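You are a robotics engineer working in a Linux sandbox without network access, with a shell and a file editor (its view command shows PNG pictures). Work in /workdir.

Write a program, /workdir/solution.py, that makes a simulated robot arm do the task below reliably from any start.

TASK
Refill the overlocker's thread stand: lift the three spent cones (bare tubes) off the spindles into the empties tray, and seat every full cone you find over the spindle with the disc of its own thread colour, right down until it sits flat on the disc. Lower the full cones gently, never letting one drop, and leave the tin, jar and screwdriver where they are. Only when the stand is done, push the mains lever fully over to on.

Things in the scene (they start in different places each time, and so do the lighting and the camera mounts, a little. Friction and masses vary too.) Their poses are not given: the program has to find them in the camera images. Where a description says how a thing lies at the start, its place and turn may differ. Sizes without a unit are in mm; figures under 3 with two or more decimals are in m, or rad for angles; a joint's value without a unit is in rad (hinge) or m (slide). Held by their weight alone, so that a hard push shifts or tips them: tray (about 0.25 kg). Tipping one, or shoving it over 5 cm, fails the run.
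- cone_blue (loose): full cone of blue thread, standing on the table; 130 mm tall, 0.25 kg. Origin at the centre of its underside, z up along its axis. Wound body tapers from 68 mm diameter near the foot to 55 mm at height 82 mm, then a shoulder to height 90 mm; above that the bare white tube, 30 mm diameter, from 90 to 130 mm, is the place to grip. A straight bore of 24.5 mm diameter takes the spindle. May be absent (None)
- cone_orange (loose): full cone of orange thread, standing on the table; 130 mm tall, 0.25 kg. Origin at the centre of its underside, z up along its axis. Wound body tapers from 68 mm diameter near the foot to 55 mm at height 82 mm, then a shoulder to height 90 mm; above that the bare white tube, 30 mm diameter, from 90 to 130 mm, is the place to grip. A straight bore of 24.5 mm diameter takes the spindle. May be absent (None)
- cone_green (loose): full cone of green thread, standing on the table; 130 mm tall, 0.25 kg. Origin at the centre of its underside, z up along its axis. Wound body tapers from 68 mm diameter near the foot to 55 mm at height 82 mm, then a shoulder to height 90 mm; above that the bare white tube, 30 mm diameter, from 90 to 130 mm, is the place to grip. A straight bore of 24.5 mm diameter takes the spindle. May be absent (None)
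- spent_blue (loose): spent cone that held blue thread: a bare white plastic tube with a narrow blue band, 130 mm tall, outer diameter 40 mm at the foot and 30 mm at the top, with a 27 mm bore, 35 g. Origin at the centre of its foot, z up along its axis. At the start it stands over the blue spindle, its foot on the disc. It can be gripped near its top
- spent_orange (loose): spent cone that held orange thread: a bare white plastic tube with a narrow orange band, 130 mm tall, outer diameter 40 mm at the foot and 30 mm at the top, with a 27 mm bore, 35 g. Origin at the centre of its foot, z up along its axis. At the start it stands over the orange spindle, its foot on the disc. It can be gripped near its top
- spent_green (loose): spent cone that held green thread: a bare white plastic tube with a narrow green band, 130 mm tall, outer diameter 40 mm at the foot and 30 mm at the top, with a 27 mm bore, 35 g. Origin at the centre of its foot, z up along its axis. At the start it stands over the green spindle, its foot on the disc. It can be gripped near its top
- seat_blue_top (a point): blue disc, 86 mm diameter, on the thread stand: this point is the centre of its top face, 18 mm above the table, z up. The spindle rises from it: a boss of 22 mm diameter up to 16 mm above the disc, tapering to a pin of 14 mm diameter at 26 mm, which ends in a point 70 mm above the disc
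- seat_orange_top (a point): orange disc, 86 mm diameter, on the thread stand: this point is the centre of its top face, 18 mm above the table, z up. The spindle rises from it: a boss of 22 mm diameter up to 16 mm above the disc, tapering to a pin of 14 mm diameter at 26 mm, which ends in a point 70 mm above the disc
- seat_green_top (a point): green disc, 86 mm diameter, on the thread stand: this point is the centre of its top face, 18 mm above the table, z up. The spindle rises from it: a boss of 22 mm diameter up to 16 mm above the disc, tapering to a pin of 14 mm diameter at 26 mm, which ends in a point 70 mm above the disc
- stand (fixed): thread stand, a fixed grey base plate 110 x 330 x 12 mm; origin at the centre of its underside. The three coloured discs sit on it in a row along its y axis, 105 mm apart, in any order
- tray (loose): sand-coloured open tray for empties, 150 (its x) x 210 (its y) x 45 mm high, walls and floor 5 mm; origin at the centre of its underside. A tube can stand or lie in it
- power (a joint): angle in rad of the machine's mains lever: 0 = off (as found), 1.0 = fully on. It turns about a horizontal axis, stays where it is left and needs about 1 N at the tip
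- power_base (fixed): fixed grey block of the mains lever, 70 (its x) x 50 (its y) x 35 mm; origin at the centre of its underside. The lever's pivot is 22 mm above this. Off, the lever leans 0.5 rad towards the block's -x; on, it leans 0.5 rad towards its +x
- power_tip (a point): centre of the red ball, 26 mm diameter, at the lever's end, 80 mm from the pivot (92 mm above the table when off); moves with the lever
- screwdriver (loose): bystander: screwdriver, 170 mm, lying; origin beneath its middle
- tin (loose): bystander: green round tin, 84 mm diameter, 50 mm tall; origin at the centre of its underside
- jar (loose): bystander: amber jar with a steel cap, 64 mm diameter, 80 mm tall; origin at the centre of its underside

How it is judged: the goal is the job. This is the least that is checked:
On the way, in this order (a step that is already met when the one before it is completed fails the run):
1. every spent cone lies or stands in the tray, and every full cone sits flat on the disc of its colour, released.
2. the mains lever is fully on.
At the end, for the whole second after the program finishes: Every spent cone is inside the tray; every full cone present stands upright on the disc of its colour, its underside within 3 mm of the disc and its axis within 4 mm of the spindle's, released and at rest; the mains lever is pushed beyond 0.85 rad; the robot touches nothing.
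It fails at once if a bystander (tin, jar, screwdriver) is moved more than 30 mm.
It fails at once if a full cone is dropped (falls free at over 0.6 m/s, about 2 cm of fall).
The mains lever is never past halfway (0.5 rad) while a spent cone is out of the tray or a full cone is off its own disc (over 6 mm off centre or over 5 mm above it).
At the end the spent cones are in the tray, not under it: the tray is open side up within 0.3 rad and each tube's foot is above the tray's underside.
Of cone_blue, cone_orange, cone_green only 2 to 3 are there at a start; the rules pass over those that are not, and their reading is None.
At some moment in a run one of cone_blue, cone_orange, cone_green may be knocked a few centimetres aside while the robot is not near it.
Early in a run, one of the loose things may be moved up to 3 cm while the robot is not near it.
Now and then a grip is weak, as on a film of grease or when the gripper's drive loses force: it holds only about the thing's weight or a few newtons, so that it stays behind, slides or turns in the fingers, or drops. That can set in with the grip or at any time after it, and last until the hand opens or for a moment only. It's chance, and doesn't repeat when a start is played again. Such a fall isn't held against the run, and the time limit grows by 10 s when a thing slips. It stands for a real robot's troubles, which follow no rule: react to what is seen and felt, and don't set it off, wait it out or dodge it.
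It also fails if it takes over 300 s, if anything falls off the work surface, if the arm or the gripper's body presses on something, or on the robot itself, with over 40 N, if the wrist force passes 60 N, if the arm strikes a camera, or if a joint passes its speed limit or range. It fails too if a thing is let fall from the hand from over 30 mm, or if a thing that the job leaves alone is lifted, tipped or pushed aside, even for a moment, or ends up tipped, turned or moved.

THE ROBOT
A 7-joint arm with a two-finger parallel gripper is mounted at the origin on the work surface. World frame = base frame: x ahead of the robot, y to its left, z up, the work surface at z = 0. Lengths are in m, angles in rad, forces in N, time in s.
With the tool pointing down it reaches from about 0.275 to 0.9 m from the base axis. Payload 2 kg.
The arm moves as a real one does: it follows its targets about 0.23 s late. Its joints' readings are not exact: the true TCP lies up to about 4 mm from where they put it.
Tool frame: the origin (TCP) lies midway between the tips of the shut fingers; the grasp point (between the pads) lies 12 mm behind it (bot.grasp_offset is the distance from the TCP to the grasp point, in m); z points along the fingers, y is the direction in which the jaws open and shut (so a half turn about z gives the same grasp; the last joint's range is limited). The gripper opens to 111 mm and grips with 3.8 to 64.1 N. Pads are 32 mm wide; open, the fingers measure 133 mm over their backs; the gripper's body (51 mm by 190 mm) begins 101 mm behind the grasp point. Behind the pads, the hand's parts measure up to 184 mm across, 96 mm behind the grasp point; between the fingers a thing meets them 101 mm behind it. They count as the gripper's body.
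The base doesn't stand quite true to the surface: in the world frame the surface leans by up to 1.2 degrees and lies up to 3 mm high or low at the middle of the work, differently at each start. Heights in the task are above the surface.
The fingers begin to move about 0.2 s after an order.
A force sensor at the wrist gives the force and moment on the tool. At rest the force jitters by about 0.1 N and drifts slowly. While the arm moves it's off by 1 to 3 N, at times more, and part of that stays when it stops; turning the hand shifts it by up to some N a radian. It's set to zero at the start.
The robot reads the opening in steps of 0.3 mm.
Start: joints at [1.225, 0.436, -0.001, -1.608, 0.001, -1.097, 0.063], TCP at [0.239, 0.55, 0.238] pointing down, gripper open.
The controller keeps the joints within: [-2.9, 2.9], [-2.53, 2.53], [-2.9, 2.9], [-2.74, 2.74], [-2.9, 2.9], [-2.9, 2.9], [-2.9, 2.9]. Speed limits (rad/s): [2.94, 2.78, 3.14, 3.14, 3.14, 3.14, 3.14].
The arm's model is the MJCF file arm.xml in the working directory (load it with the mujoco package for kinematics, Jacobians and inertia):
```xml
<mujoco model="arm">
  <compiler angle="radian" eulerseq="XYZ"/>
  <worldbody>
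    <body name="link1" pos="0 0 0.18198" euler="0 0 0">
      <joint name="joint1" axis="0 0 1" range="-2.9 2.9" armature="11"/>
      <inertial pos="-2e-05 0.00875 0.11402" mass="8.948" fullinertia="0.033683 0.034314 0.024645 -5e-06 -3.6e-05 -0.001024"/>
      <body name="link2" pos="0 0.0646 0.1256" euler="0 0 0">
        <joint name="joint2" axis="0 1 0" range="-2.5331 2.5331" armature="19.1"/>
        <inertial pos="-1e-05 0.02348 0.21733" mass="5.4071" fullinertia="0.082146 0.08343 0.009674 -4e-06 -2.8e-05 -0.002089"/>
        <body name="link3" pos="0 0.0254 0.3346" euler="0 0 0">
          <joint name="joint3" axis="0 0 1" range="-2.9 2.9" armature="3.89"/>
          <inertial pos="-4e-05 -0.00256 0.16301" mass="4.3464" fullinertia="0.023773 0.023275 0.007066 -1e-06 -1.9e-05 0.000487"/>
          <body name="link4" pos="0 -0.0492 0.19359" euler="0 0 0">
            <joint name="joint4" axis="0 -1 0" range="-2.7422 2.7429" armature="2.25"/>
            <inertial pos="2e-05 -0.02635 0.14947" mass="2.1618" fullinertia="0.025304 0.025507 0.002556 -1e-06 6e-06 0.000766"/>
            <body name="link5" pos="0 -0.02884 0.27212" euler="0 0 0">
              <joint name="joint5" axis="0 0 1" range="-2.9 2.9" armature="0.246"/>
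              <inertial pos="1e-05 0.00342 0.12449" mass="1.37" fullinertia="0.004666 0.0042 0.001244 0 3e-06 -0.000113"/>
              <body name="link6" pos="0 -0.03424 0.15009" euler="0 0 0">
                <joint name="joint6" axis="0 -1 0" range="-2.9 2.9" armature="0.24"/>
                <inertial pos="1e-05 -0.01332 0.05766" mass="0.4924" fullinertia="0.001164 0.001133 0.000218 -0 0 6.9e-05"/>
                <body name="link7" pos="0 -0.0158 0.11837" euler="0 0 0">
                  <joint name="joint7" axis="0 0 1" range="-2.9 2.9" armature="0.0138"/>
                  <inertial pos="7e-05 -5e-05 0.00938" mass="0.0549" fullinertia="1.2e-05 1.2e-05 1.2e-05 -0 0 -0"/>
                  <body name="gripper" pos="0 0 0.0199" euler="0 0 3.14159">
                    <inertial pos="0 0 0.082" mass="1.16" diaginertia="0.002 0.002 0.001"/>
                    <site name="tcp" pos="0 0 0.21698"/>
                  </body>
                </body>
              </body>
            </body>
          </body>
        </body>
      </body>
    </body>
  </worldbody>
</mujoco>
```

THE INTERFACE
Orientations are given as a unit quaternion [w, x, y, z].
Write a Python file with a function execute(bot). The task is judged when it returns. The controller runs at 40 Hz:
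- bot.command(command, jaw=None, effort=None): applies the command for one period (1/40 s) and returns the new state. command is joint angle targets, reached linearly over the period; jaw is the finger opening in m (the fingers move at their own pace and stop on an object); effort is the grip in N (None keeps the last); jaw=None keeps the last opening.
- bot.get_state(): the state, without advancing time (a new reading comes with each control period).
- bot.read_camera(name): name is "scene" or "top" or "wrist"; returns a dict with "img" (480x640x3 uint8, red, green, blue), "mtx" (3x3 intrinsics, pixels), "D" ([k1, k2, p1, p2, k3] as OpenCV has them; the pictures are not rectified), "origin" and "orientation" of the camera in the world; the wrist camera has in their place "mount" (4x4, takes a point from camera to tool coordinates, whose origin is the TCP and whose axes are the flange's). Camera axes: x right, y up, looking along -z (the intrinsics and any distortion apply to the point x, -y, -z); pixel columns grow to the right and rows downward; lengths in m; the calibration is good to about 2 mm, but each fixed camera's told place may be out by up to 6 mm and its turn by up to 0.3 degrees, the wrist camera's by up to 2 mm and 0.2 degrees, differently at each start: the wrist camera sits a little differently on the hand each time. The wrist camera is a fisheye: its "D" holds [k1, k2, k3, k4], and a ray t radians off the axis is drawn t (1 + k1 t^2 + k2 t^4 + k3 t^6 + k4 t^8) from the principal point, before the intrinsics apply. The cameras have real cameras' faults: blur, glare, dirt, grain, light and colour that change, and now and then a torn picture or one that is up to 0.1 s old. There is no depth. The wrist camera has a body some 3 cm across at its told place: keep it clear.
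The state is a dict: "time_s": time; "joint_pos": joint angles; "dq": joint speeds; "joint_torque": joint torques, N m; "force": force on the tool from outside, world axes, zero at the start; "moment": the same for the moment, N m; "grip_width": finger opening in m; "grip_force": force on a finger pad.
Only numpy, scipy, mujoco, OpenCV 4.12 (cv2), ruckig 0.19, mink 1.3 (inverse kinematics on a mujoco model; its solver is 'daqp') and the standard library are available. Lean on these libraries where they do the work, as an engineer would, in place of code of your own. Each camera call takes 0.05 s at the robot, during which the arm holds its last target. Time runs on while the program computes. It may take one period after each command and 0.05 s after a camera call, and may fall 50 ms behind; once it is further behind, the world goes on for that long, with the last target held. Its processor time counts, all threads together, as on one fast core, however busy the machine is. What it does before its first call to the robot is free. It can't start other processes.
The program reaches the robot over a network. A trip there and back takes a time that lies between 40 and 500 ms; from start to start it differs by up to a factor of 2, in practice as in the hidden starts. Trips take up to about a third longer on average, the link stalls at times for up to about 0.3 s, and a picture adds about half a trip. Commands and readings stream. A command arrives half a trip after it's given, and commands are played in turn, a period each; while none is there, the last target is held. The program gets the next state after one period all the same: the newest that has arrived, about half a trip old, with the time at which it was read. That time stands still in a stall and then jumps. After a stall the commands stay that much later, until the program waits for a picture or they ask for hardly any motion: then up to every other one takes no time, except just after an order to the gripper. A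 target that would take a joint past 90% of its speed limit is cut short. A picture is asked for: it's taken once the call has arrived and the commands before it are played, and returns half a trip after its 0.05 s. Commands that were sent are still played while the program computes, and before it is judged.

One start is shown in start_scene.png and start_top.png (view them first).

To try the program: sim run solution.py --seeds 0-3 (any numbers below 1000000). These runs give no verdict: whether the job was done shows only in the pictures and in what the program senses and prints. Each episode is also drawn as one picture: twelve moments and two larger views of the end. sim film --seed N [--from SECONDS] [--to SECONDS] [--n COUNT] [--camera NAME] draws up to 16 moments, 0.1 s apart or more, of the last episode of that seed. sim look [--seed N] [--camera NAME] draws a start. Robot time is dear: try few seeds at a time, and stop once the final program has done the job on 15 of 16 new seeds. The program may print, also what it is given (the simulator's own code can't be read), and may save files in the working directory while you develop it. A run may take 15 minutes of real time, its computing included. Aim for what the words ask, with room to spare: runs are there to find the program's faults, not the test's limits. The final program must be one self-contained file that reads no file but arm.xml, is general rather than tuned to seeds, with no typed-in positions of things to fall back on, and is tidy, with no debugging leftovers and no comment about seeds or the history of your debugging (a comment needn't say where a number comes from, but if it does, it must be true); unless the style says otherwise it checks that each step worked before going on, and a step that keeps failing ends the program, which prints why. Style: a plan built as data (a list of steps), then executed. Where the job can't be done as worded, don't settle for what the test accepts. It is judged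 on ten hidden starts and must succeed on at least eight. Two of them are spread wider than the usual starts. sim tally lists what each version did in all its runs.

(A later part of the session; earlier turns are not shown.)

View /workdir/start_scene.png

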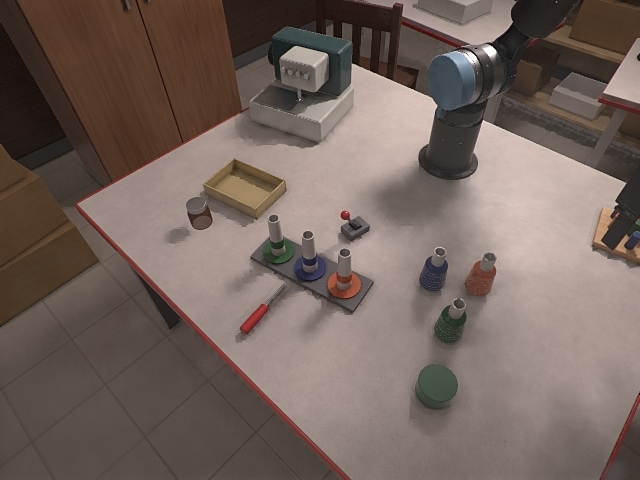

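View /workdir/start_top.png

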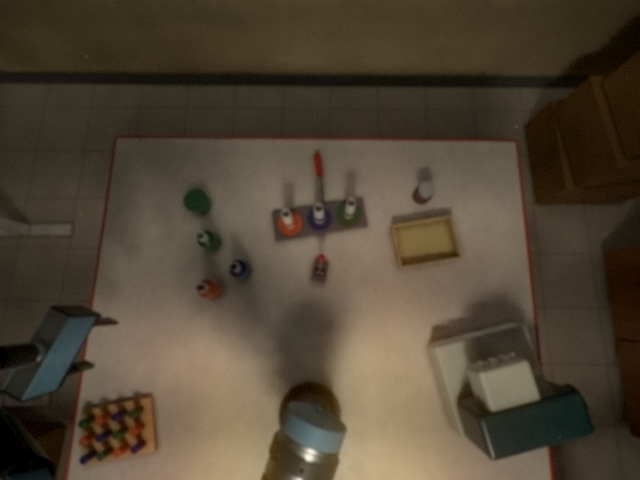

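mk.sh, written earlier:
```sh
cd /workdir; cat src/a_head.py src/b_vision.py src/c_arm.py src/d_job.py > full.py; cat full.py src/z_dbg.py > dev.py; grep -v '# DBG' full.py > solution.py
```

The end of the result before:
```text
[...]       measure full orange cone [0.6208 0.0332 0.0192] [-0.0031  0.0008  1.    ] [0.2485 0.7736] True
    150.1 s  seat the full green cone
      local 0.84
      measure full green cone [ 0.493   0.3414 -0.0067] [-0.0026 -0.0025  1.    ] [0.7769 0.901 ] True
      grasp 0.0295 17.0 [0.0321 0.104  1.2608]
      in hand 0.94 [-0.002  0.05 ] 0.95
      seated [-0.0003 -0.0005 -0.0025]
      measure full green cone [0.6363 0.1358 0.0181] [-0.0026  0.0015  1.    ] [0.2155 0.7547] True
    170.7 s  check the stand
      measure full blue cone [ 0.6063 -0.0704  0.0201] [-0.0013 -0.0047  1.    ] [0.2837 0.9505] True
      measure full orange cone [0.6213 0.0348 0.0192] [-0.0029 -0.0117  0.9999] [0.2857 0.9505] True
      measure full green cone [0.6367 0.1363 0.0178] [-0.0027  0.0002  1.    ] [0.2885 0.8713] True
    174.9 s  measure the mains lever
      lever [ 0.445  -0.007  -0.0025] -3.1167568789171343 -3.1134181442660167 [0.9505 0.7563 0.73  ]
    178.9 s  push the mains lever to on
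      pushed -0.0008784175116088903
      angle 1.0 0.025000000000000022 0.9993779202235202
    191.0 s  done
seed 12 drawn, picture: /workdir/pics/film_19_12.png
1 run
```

```bash
cd /workdir; sh mk.sh; md5sum solution.py; sim run solution.py --seeds 100-103 | tee e1.txt | grep -v -E ' s  (survey|measure|move|check|seat|push)'
```

```bash
cd /workdir; sim run solution.py --seeds 104-107 | tee e2.txt | grep -v -E ' s  (survey|measure|move|check|seat|push)'
```

```text
05c8d56828bbd885640bfd72ab7e0603  solution.py
seed 100: ran (137.84 s, 2.05 s of it while the program computed)
  peaks (forces smoothed over 0.04 s; joint_speed as a share of its limit): {'wrist_N': 20.53, 'joint_speed': 0.41}
  printed:
             there is no full green cone on the table
    136.5 s  done
seed 101: ran (153.5 s, 2.03 s of it while the program computed)
  peaks (forces smoothed over 0.04 s; joint_speed as a share of its limit): {'wrist_N': 17.08, 'joint_speed': 0.41}
  printed:
    152.2 s  done
seed 102: ran (157.11 s, 2.03 s of it while the program computed)
  peaks (forces smoothed over 0.04 s; joint_speed as a share of its limit): {'wrist_N': 24.01, 'joint_speed': 0.4}
  printed:
             attempt 1 failed: the grip on the full green cone gave way
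             there is no full blue cone on the table
    155.7 s  done
seed 103: ran (143.29 s, 2.42 s of it while the program computed)
  peaks (forces smoothed over 0.04 s; joint_speed as a share of its limit): {'wrist_N': 30.37, 'joint_speed': 0.4}
  printed:
             there is no full orange cone on the table
    141.9 s  done
seed 100 drawn, picture: /workdir/pics/film_23_100.png
seed 101 drawn, picture: /workdir/pics/film_23_101.png
seed 102 drawn, picture: /workdir/pics/film_23_102.png
seed 103 drawn, picture: /workdir/pics/film_23_103.png
4 run
```

```text
seed 104: ran (154.06 s, 2.05 s of it while the program computed)
  peaks (forces smoothed over 0.04 s; joint_speed as a share of its limit): {'wrist_N': 16.85, 'joint_speed': 0.42}
  printed:
    152.7 s  done
seed 105: ran (155.07 s, 2.17 s of it while the program computed)
  peaks (forces smoothed over 0.04 s; joint_speed as a share of its limit): {'wrist_N': 24.18, 'joint_speed': 0.42}
  printed:
    153.7 s  done
seed 106: ran (150.61 s, 1.88 s of it while the program computed)
  peaks (forces smoothed over 0.04 s; joint_speed as a share of its limit): {'wrist_N': 13.09, 'joint_speed': 0.41}
  printed:
    149.3 s  done
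seed 107: ran (157.57 s, 2.12 s of it while the program computed)
  peaks (forces smoothed over 0.04 s; joint_speed as a share of its limit): {'wrist_N': 16.7, 'joint_speed': 0.41}
  printed:
    156.2 s  done
seed 104 drawn, picture: /workdir/pics/film_27_104.png
seed 105 drawn, picture: /workdir/pics/film_27_105.png
seed 106 drawn, picture: /workdir/pics/film_27_106.png
seed 107 drawn, picture: /workdir/pics/film_27_107.png
4 run
```

```bash
cd /workdir; cat > ends.py <<'E'
import sys,glob,cv2,numpy as np
ims=[]
for s in sys.argv[1:]:
    im=cv2.imread(sorted(glob.glob(f'pics/film_*_{s}.png'))[-1])
    a=np.vstack([np.hstack([im[0:225,0:300],im[450:675,900:1200]]),im[675:1000,0:600]])
    cv2.putText(a,s,(5,250),0,.8,(0,0,255),2); ims.append(a)
while len(ims)%4: ims.append(ims[0]*0)
cv2.imwrite('m.png',np.vstack([np.hstack(ims[i:i+4]) for i in range(0,len(ims),4)]))
E
python ends.py 100 101 102 103 104 105 106 107
```

View /workdir/m.png

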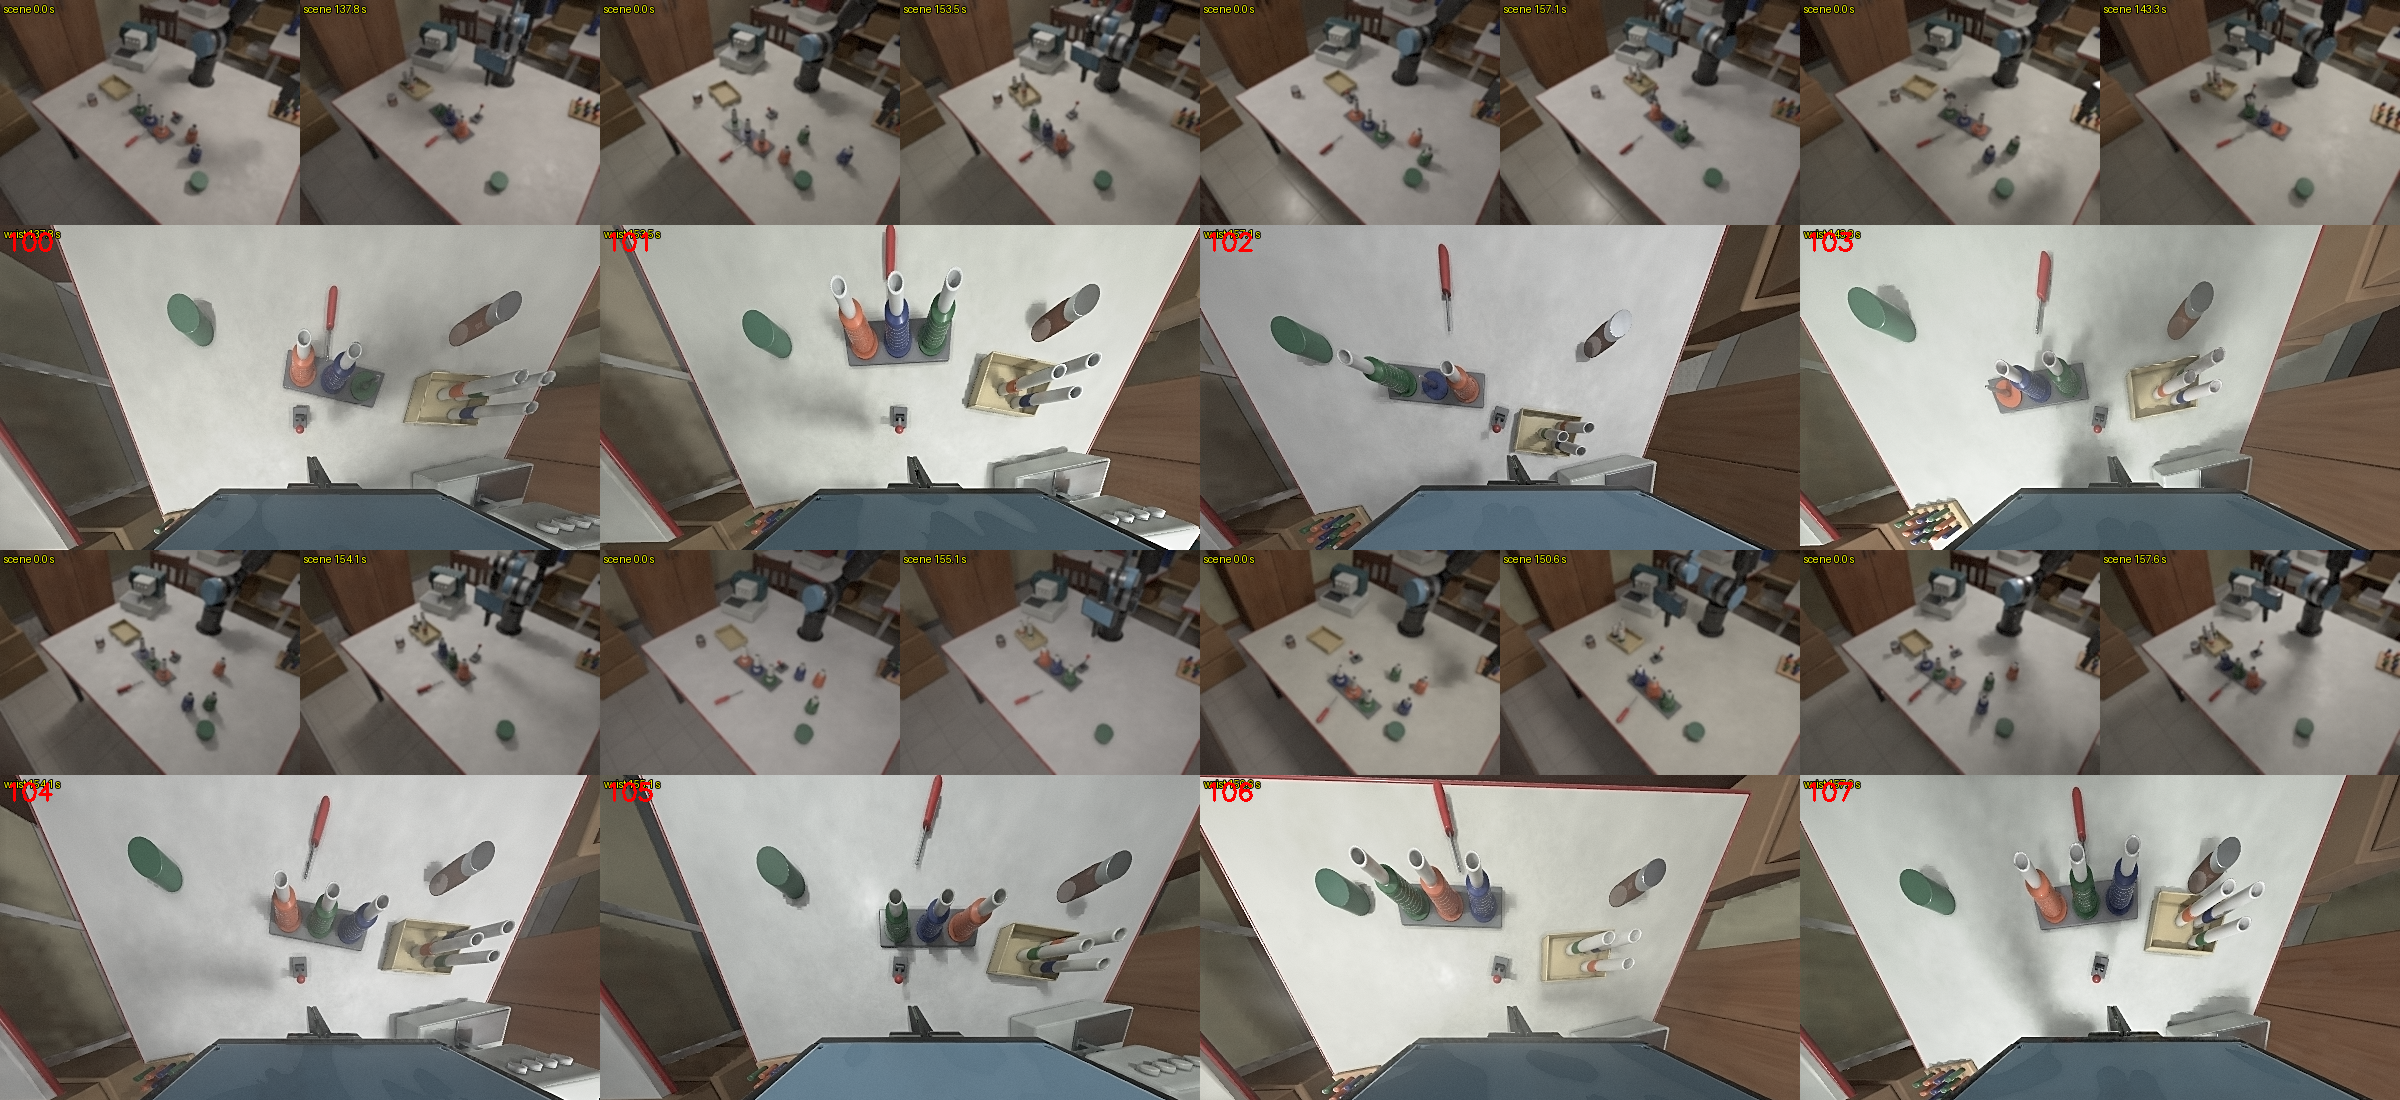

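```bash
cd /workdir; sim run solution.py --seeds 108-111 | tee e3.txt | grep -v -E ' s  (survey|measure|move|check|seat|push)'
```

```bash
cd /workdir; sim run solution.py --seeds 112-115 | tee e4.txt | grep -v -E ' s  (survey|measure|move|check|seat|push)'; python ends.py 108 109 110 111 112 113 114 115; python -c "
import cv2,glob,numpy as np
ims=[cv2.resize(cv2.imread(sorted(glob.glob(f'pics/film_*_{s}.png'))[-1])[820:1010,740:1090],None,fx=1.4,fy=1.4,interpolation=cv2.INTER_CUBIC) for s in range(100,116)]
cv2.imwrite('m1.png',np.vstack([np.hstack(ims[i:i+4]) for i in range(0,16,4)]))"
```

View /workdir/m.png

View /workdir/m1.png

```text
seed 108: ran (166.85 s, 2.79 s of it while the program computed)
  peaks (forces smoothed over 0.04 s; joint_speed as a share of its limit): {'wrist_N': 18.46, 'joint_speed': 0.41}
  printed:
             attempt 1 failed: the grip on the full green cone gave way
    165.5 s  done
seed 109: ran (158.34 s, 2.4 s of it while the program computed)
  peaks (forces smoothed over 0.04 s; joint_speed as a share of its limit): {'wrist_N': 26.37, 'joint_speed': 0.4}
  printed:
    157.0 s  done
seed 110: ran (157.47 s, 2.45 s of it while the program computed)
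  peaks (forces smoothed over 0.04 s; joint_speed as a share of its limit): {'wrist_N': 22.39, 'joint_speed': 0.41}
  printed:
    156.1 s  done
seed 111: ran (39.57 s, 2.12 s of it while the program computed)
  peaks (forces smoothed over 0.04 s; joint_speed as a share of its limit): {'wrist_N': 1.17, 'joint_speed': 0.21}
  printed:
             attempt 1 failed: the tray is not to be seen
             attempt 2 failed: the tray is not to be seen
             attempt 1 failed: the tray's outline does not show clearly
             attempt 2 failed: the tray's outline does not show clearly
             attempt 3 failed: the tray's outline does not show clearly
             attempt 4 failed: the tray's outline does not show clearly
             attempt 5 failed: the tray's outline does not show clearly
             attempt 6 failed: the tray's outline does not show clearly
    Stopped: could not measure the tray.
seed 108 drawn, picture: /workdir/pics/film_31_108.png
seed 109 drawn, picture: /workdir/pics/film_31_109.png
seed 110 drawn, picture: /workdir/pics/film_31_110.png
seed 111 drawn, picture: /workdir/pics/film_31_111.png
4 run
```

```text
seed 112: ran (146.1 s, 2.17 s of it while the program computed)
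  peaks (forces smoothed over 0.04 s; joint_speed as a share of its limit): {'wrist_N': 19.37, 'joint_speed': 0.4}
  printed:
             attempt 1 failed: the full blue cone is not seen seated
             there is no full green cone on the table
    144.7 s  done
seed 113: ran (175.06 s, 2.73 s of it while the program computed)
  peaks (forces smoothed over 0.04 s; joint_speed as a share of its limit): {'wrist_N': 19.06, 'joint_speed': 0.42}
  printed:
             attempt 1 failed: the grip on the spent orange cone gave way
             attempt 1 failed: the grip on the full blue cone gave way
    173.7 s  done
seed 114: ran (152.37 s, 2.48 s of it while the program computed)
  peaks (forces smoothed over 0.04 s; joint_speed as a share of its limit): {'wrist_N': 18.5, 'joint_speed': 0.4}
  printed:
    151.0 s  done
seed 115: ran (151.42 s, 2.39 s of it while the program computed)
  peaks (forces smoothed over 0.04 s; joint_speed as a share of its limit): {'wrist_N': 16.9, 'joint_speed': 0.4}
  printed:
    150.1 s  done
seed 112 drawn, picture: /workdir/pics/film_35_112.png
seed 113 drawn, picture: /workdir/pics/film_35_113.png
seed 114 drawn, picture: /workdir/pics/film_35_114.png
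seed 115 drawn, picture: /workdir/pics/film_35_115.png
4 run
```

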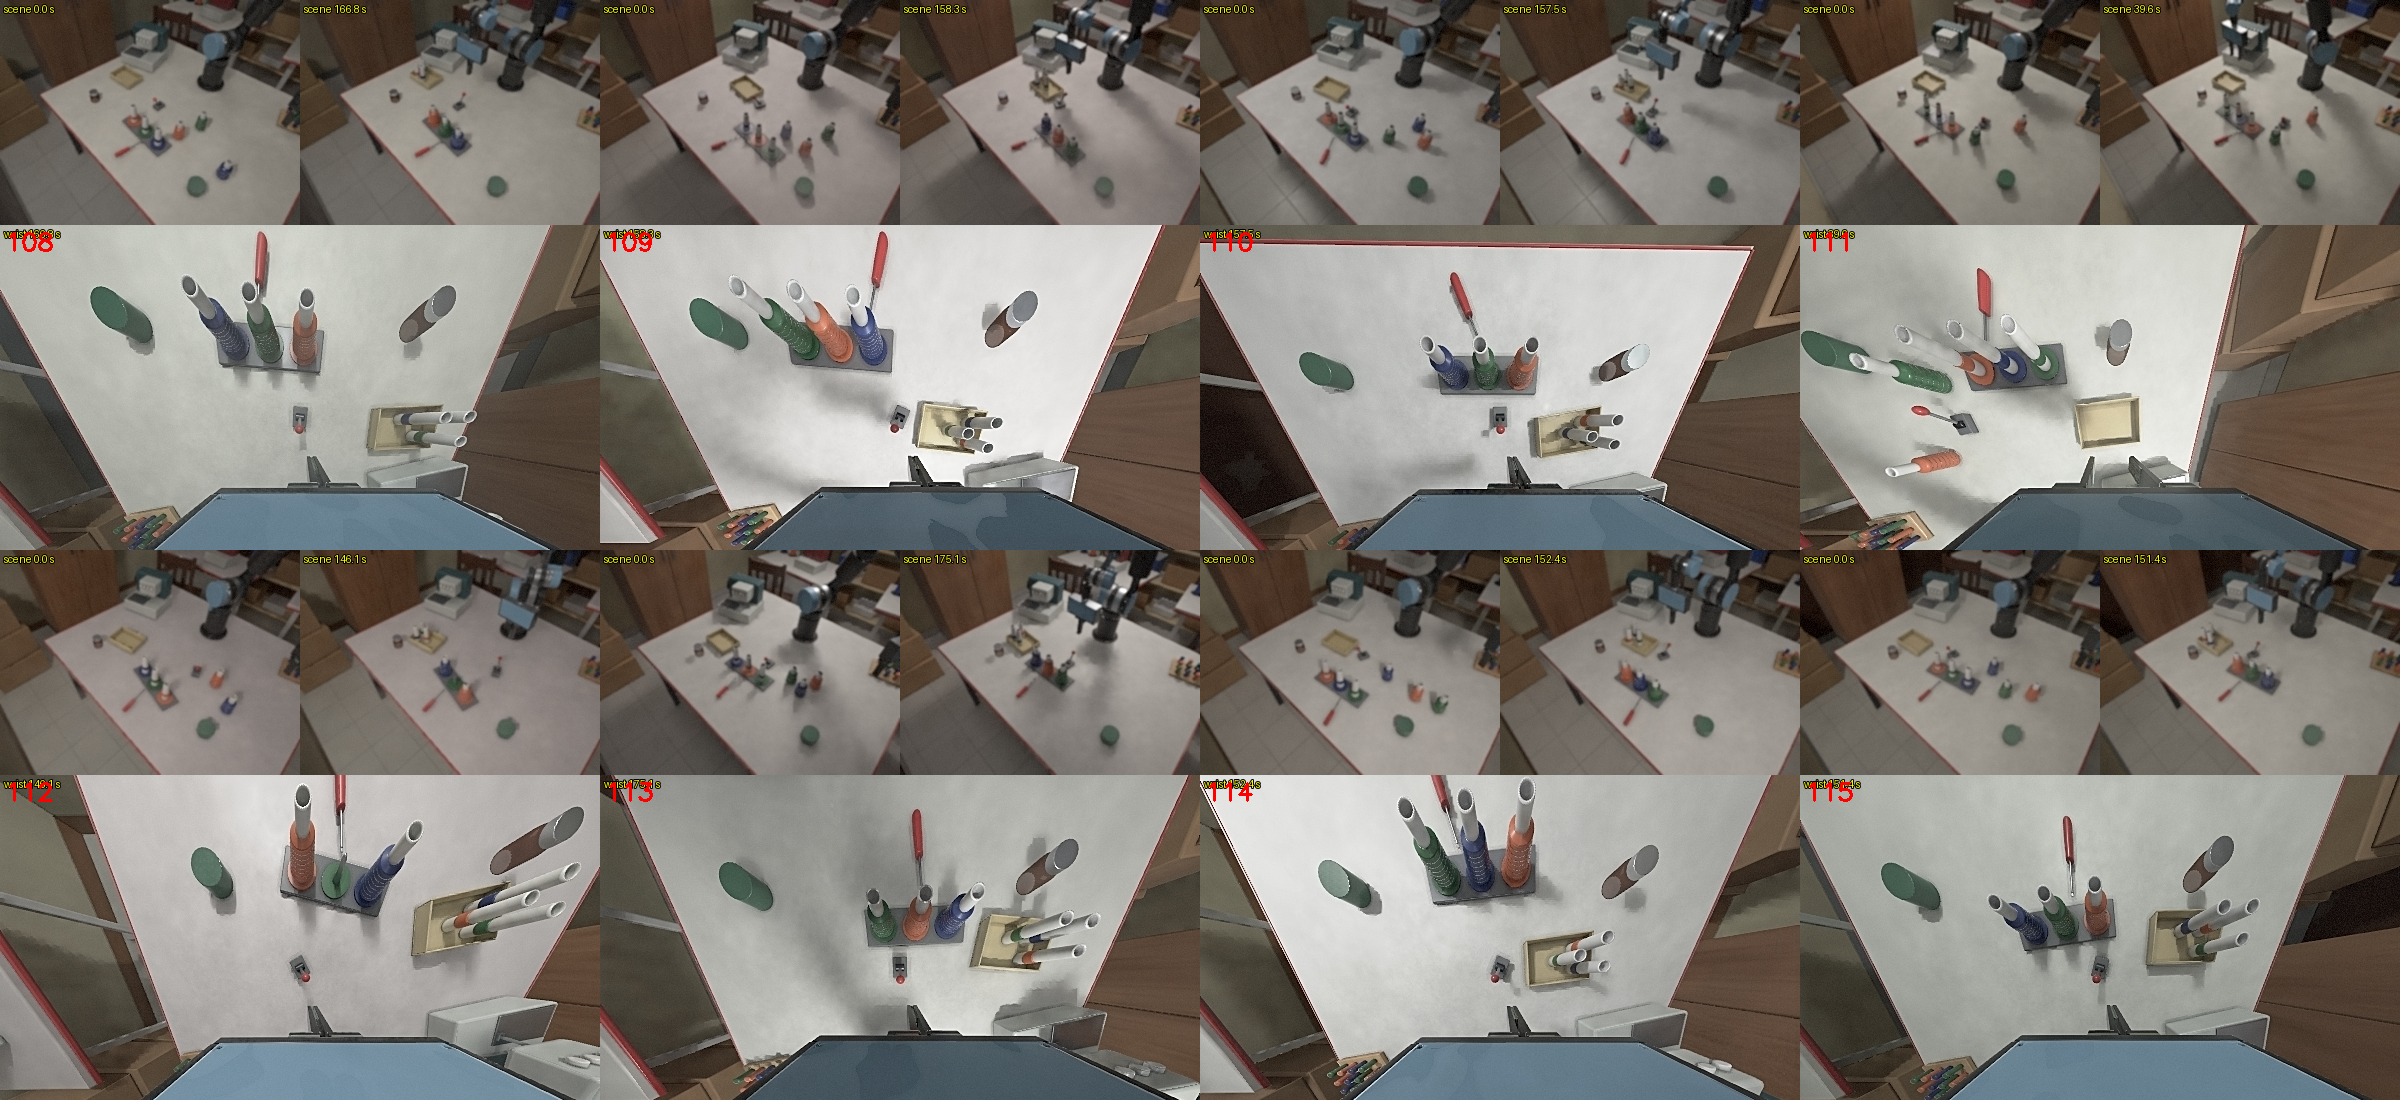

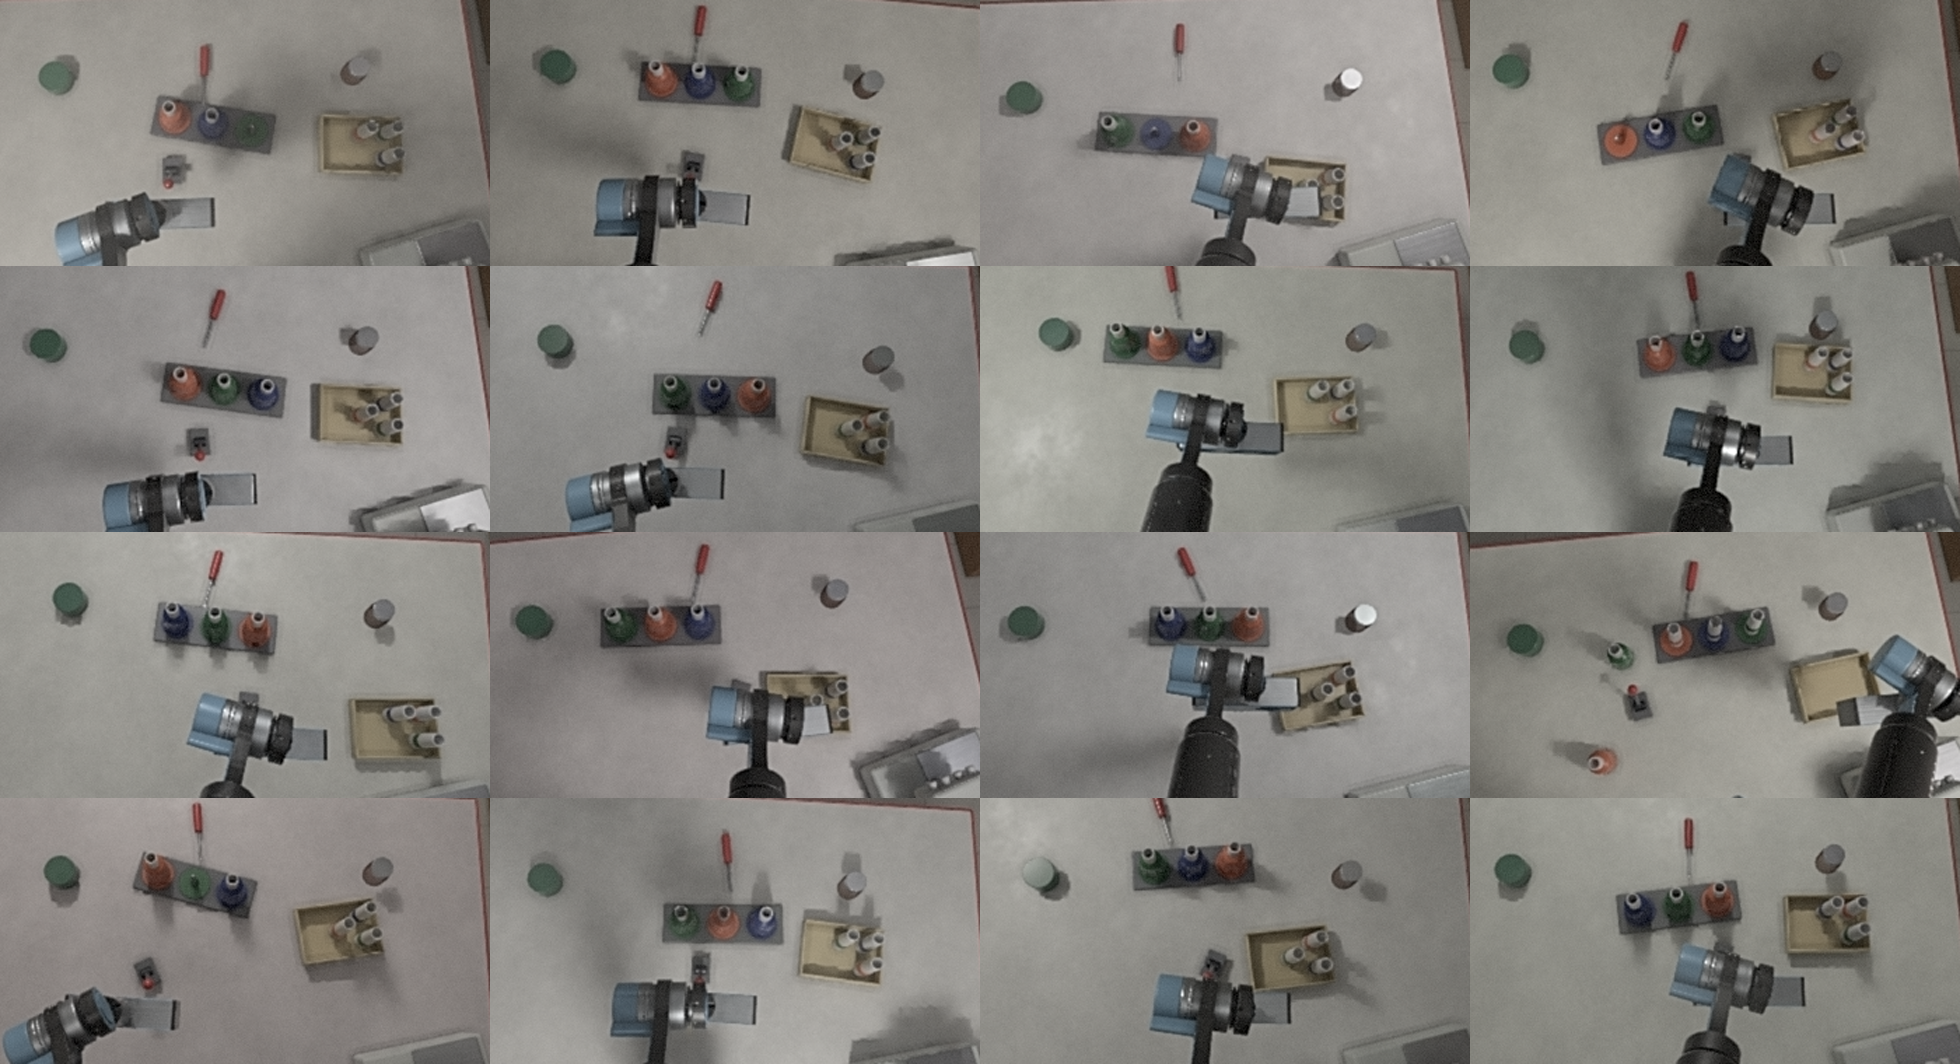

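```bash
cd /workdir; md5sum solution.py; grep -n -i -E 'dbg|seed|pickle|open\(' solution.py; python -m pyflakes solution.py; wc -l solution.py; sim tally | tail -25; P=$(sim look --seed 111 | awk '{print $2}'); python -c "
import cv2
cv2.imwrite('m.png',cv2.resize(cv2.imread('$P')[100:340,140:460],None,fx=3,fy=3,interpolation=cv2.INTER_CUBIC))"
```

View /workdir/m.png

```text
05c8d56828bbd885640bfd72ab7e0603  solution.py
1509 solution.py
versions 1-2: 3 runs
version 3, dev.py: 1 runs, on seeds 2; peak wrist force 1 N, highest fall 0 mm, largest shift of a thing to be left alone 0 mm
version 4, dev.py: 1 runs, on seeds 2; peak wrist force 22 N, highest fall 0 mm, largest shift of a thing to be left alone 0 mm
version 5, dev.py: 2 runs, on seeds 5-6; peak wrist force 45 N, highest fall 11 mm, largest shift of a thing to be left alone 0 mm
version 6, f1.py: 1 runs, on seeds 1; peak wrist force 60 N, highest fall 117 mm, largest shift of a thing to be left alone 2 mm
version 7, f1.py: 1 runs, on seeds 3; peak wrist force 22 N, highest fall 72 mm, largest shift of a thing to be left alone 1 mm
version 8, dev.py: 4 runs, on seeds 7-10; peak wrist force 22 N, highest fall 0 mm, largest shift of a thing to be left alone 0 mm
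version 9, f1.py: 1 runs, on seeds 6; peak wrist force 27 N, highest fall 13 mm, largest shift of a thing to be left alone 18 mm
version 10, f1.py: 1 runs, on seeds 5; peak wrist force 48 N, highest fall 0 mm, largest shift of a thing to be left alone 0 mm
version 11, f1.py: 1 runs, on seeds 5; peak wrist force 16 N, highest fall 3 mm, largest shift of a thing to be left alone 0 mm
version 12, f1.py: 2 runs, on seeds 11-12; peak wrist force 62 N, highest fall 90 mm, largest shift of a thing to be left alone 7 mm
version 13, f1.py: 1 runs, on seeds 12; peak wrist force 40 N, highest fall 82 mm, largest shift of a thing to be left alone 7 mm
version 14, solution.py as it stands: 16 runs, on seeds 100-115; peak wrist force 30 N, highest fall 0 mm, largest shift of a thing to be left alone 3 mm
```

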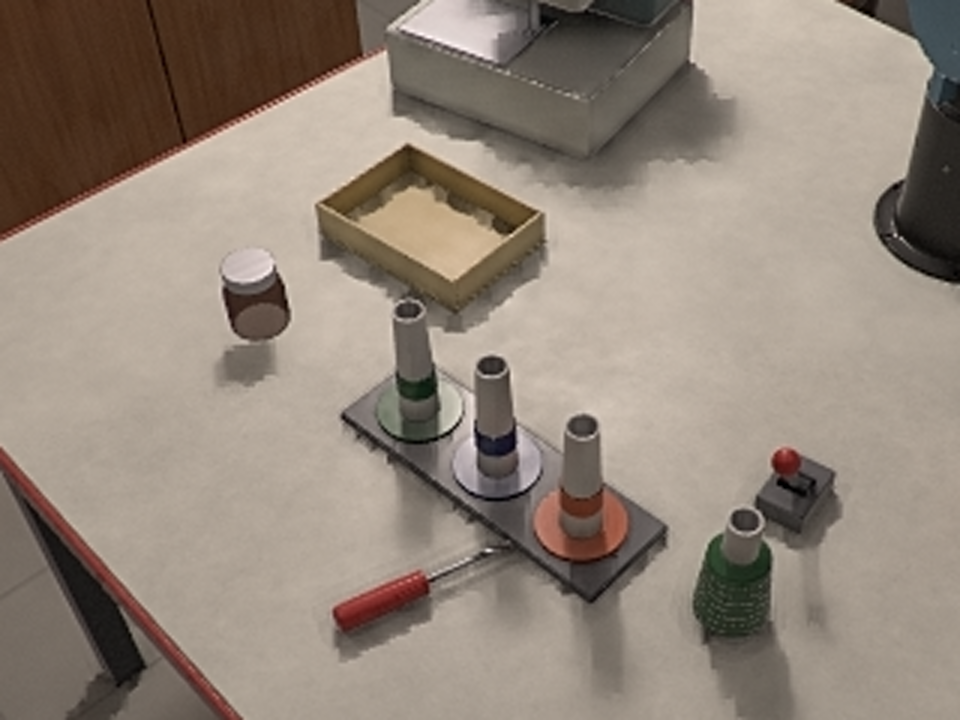

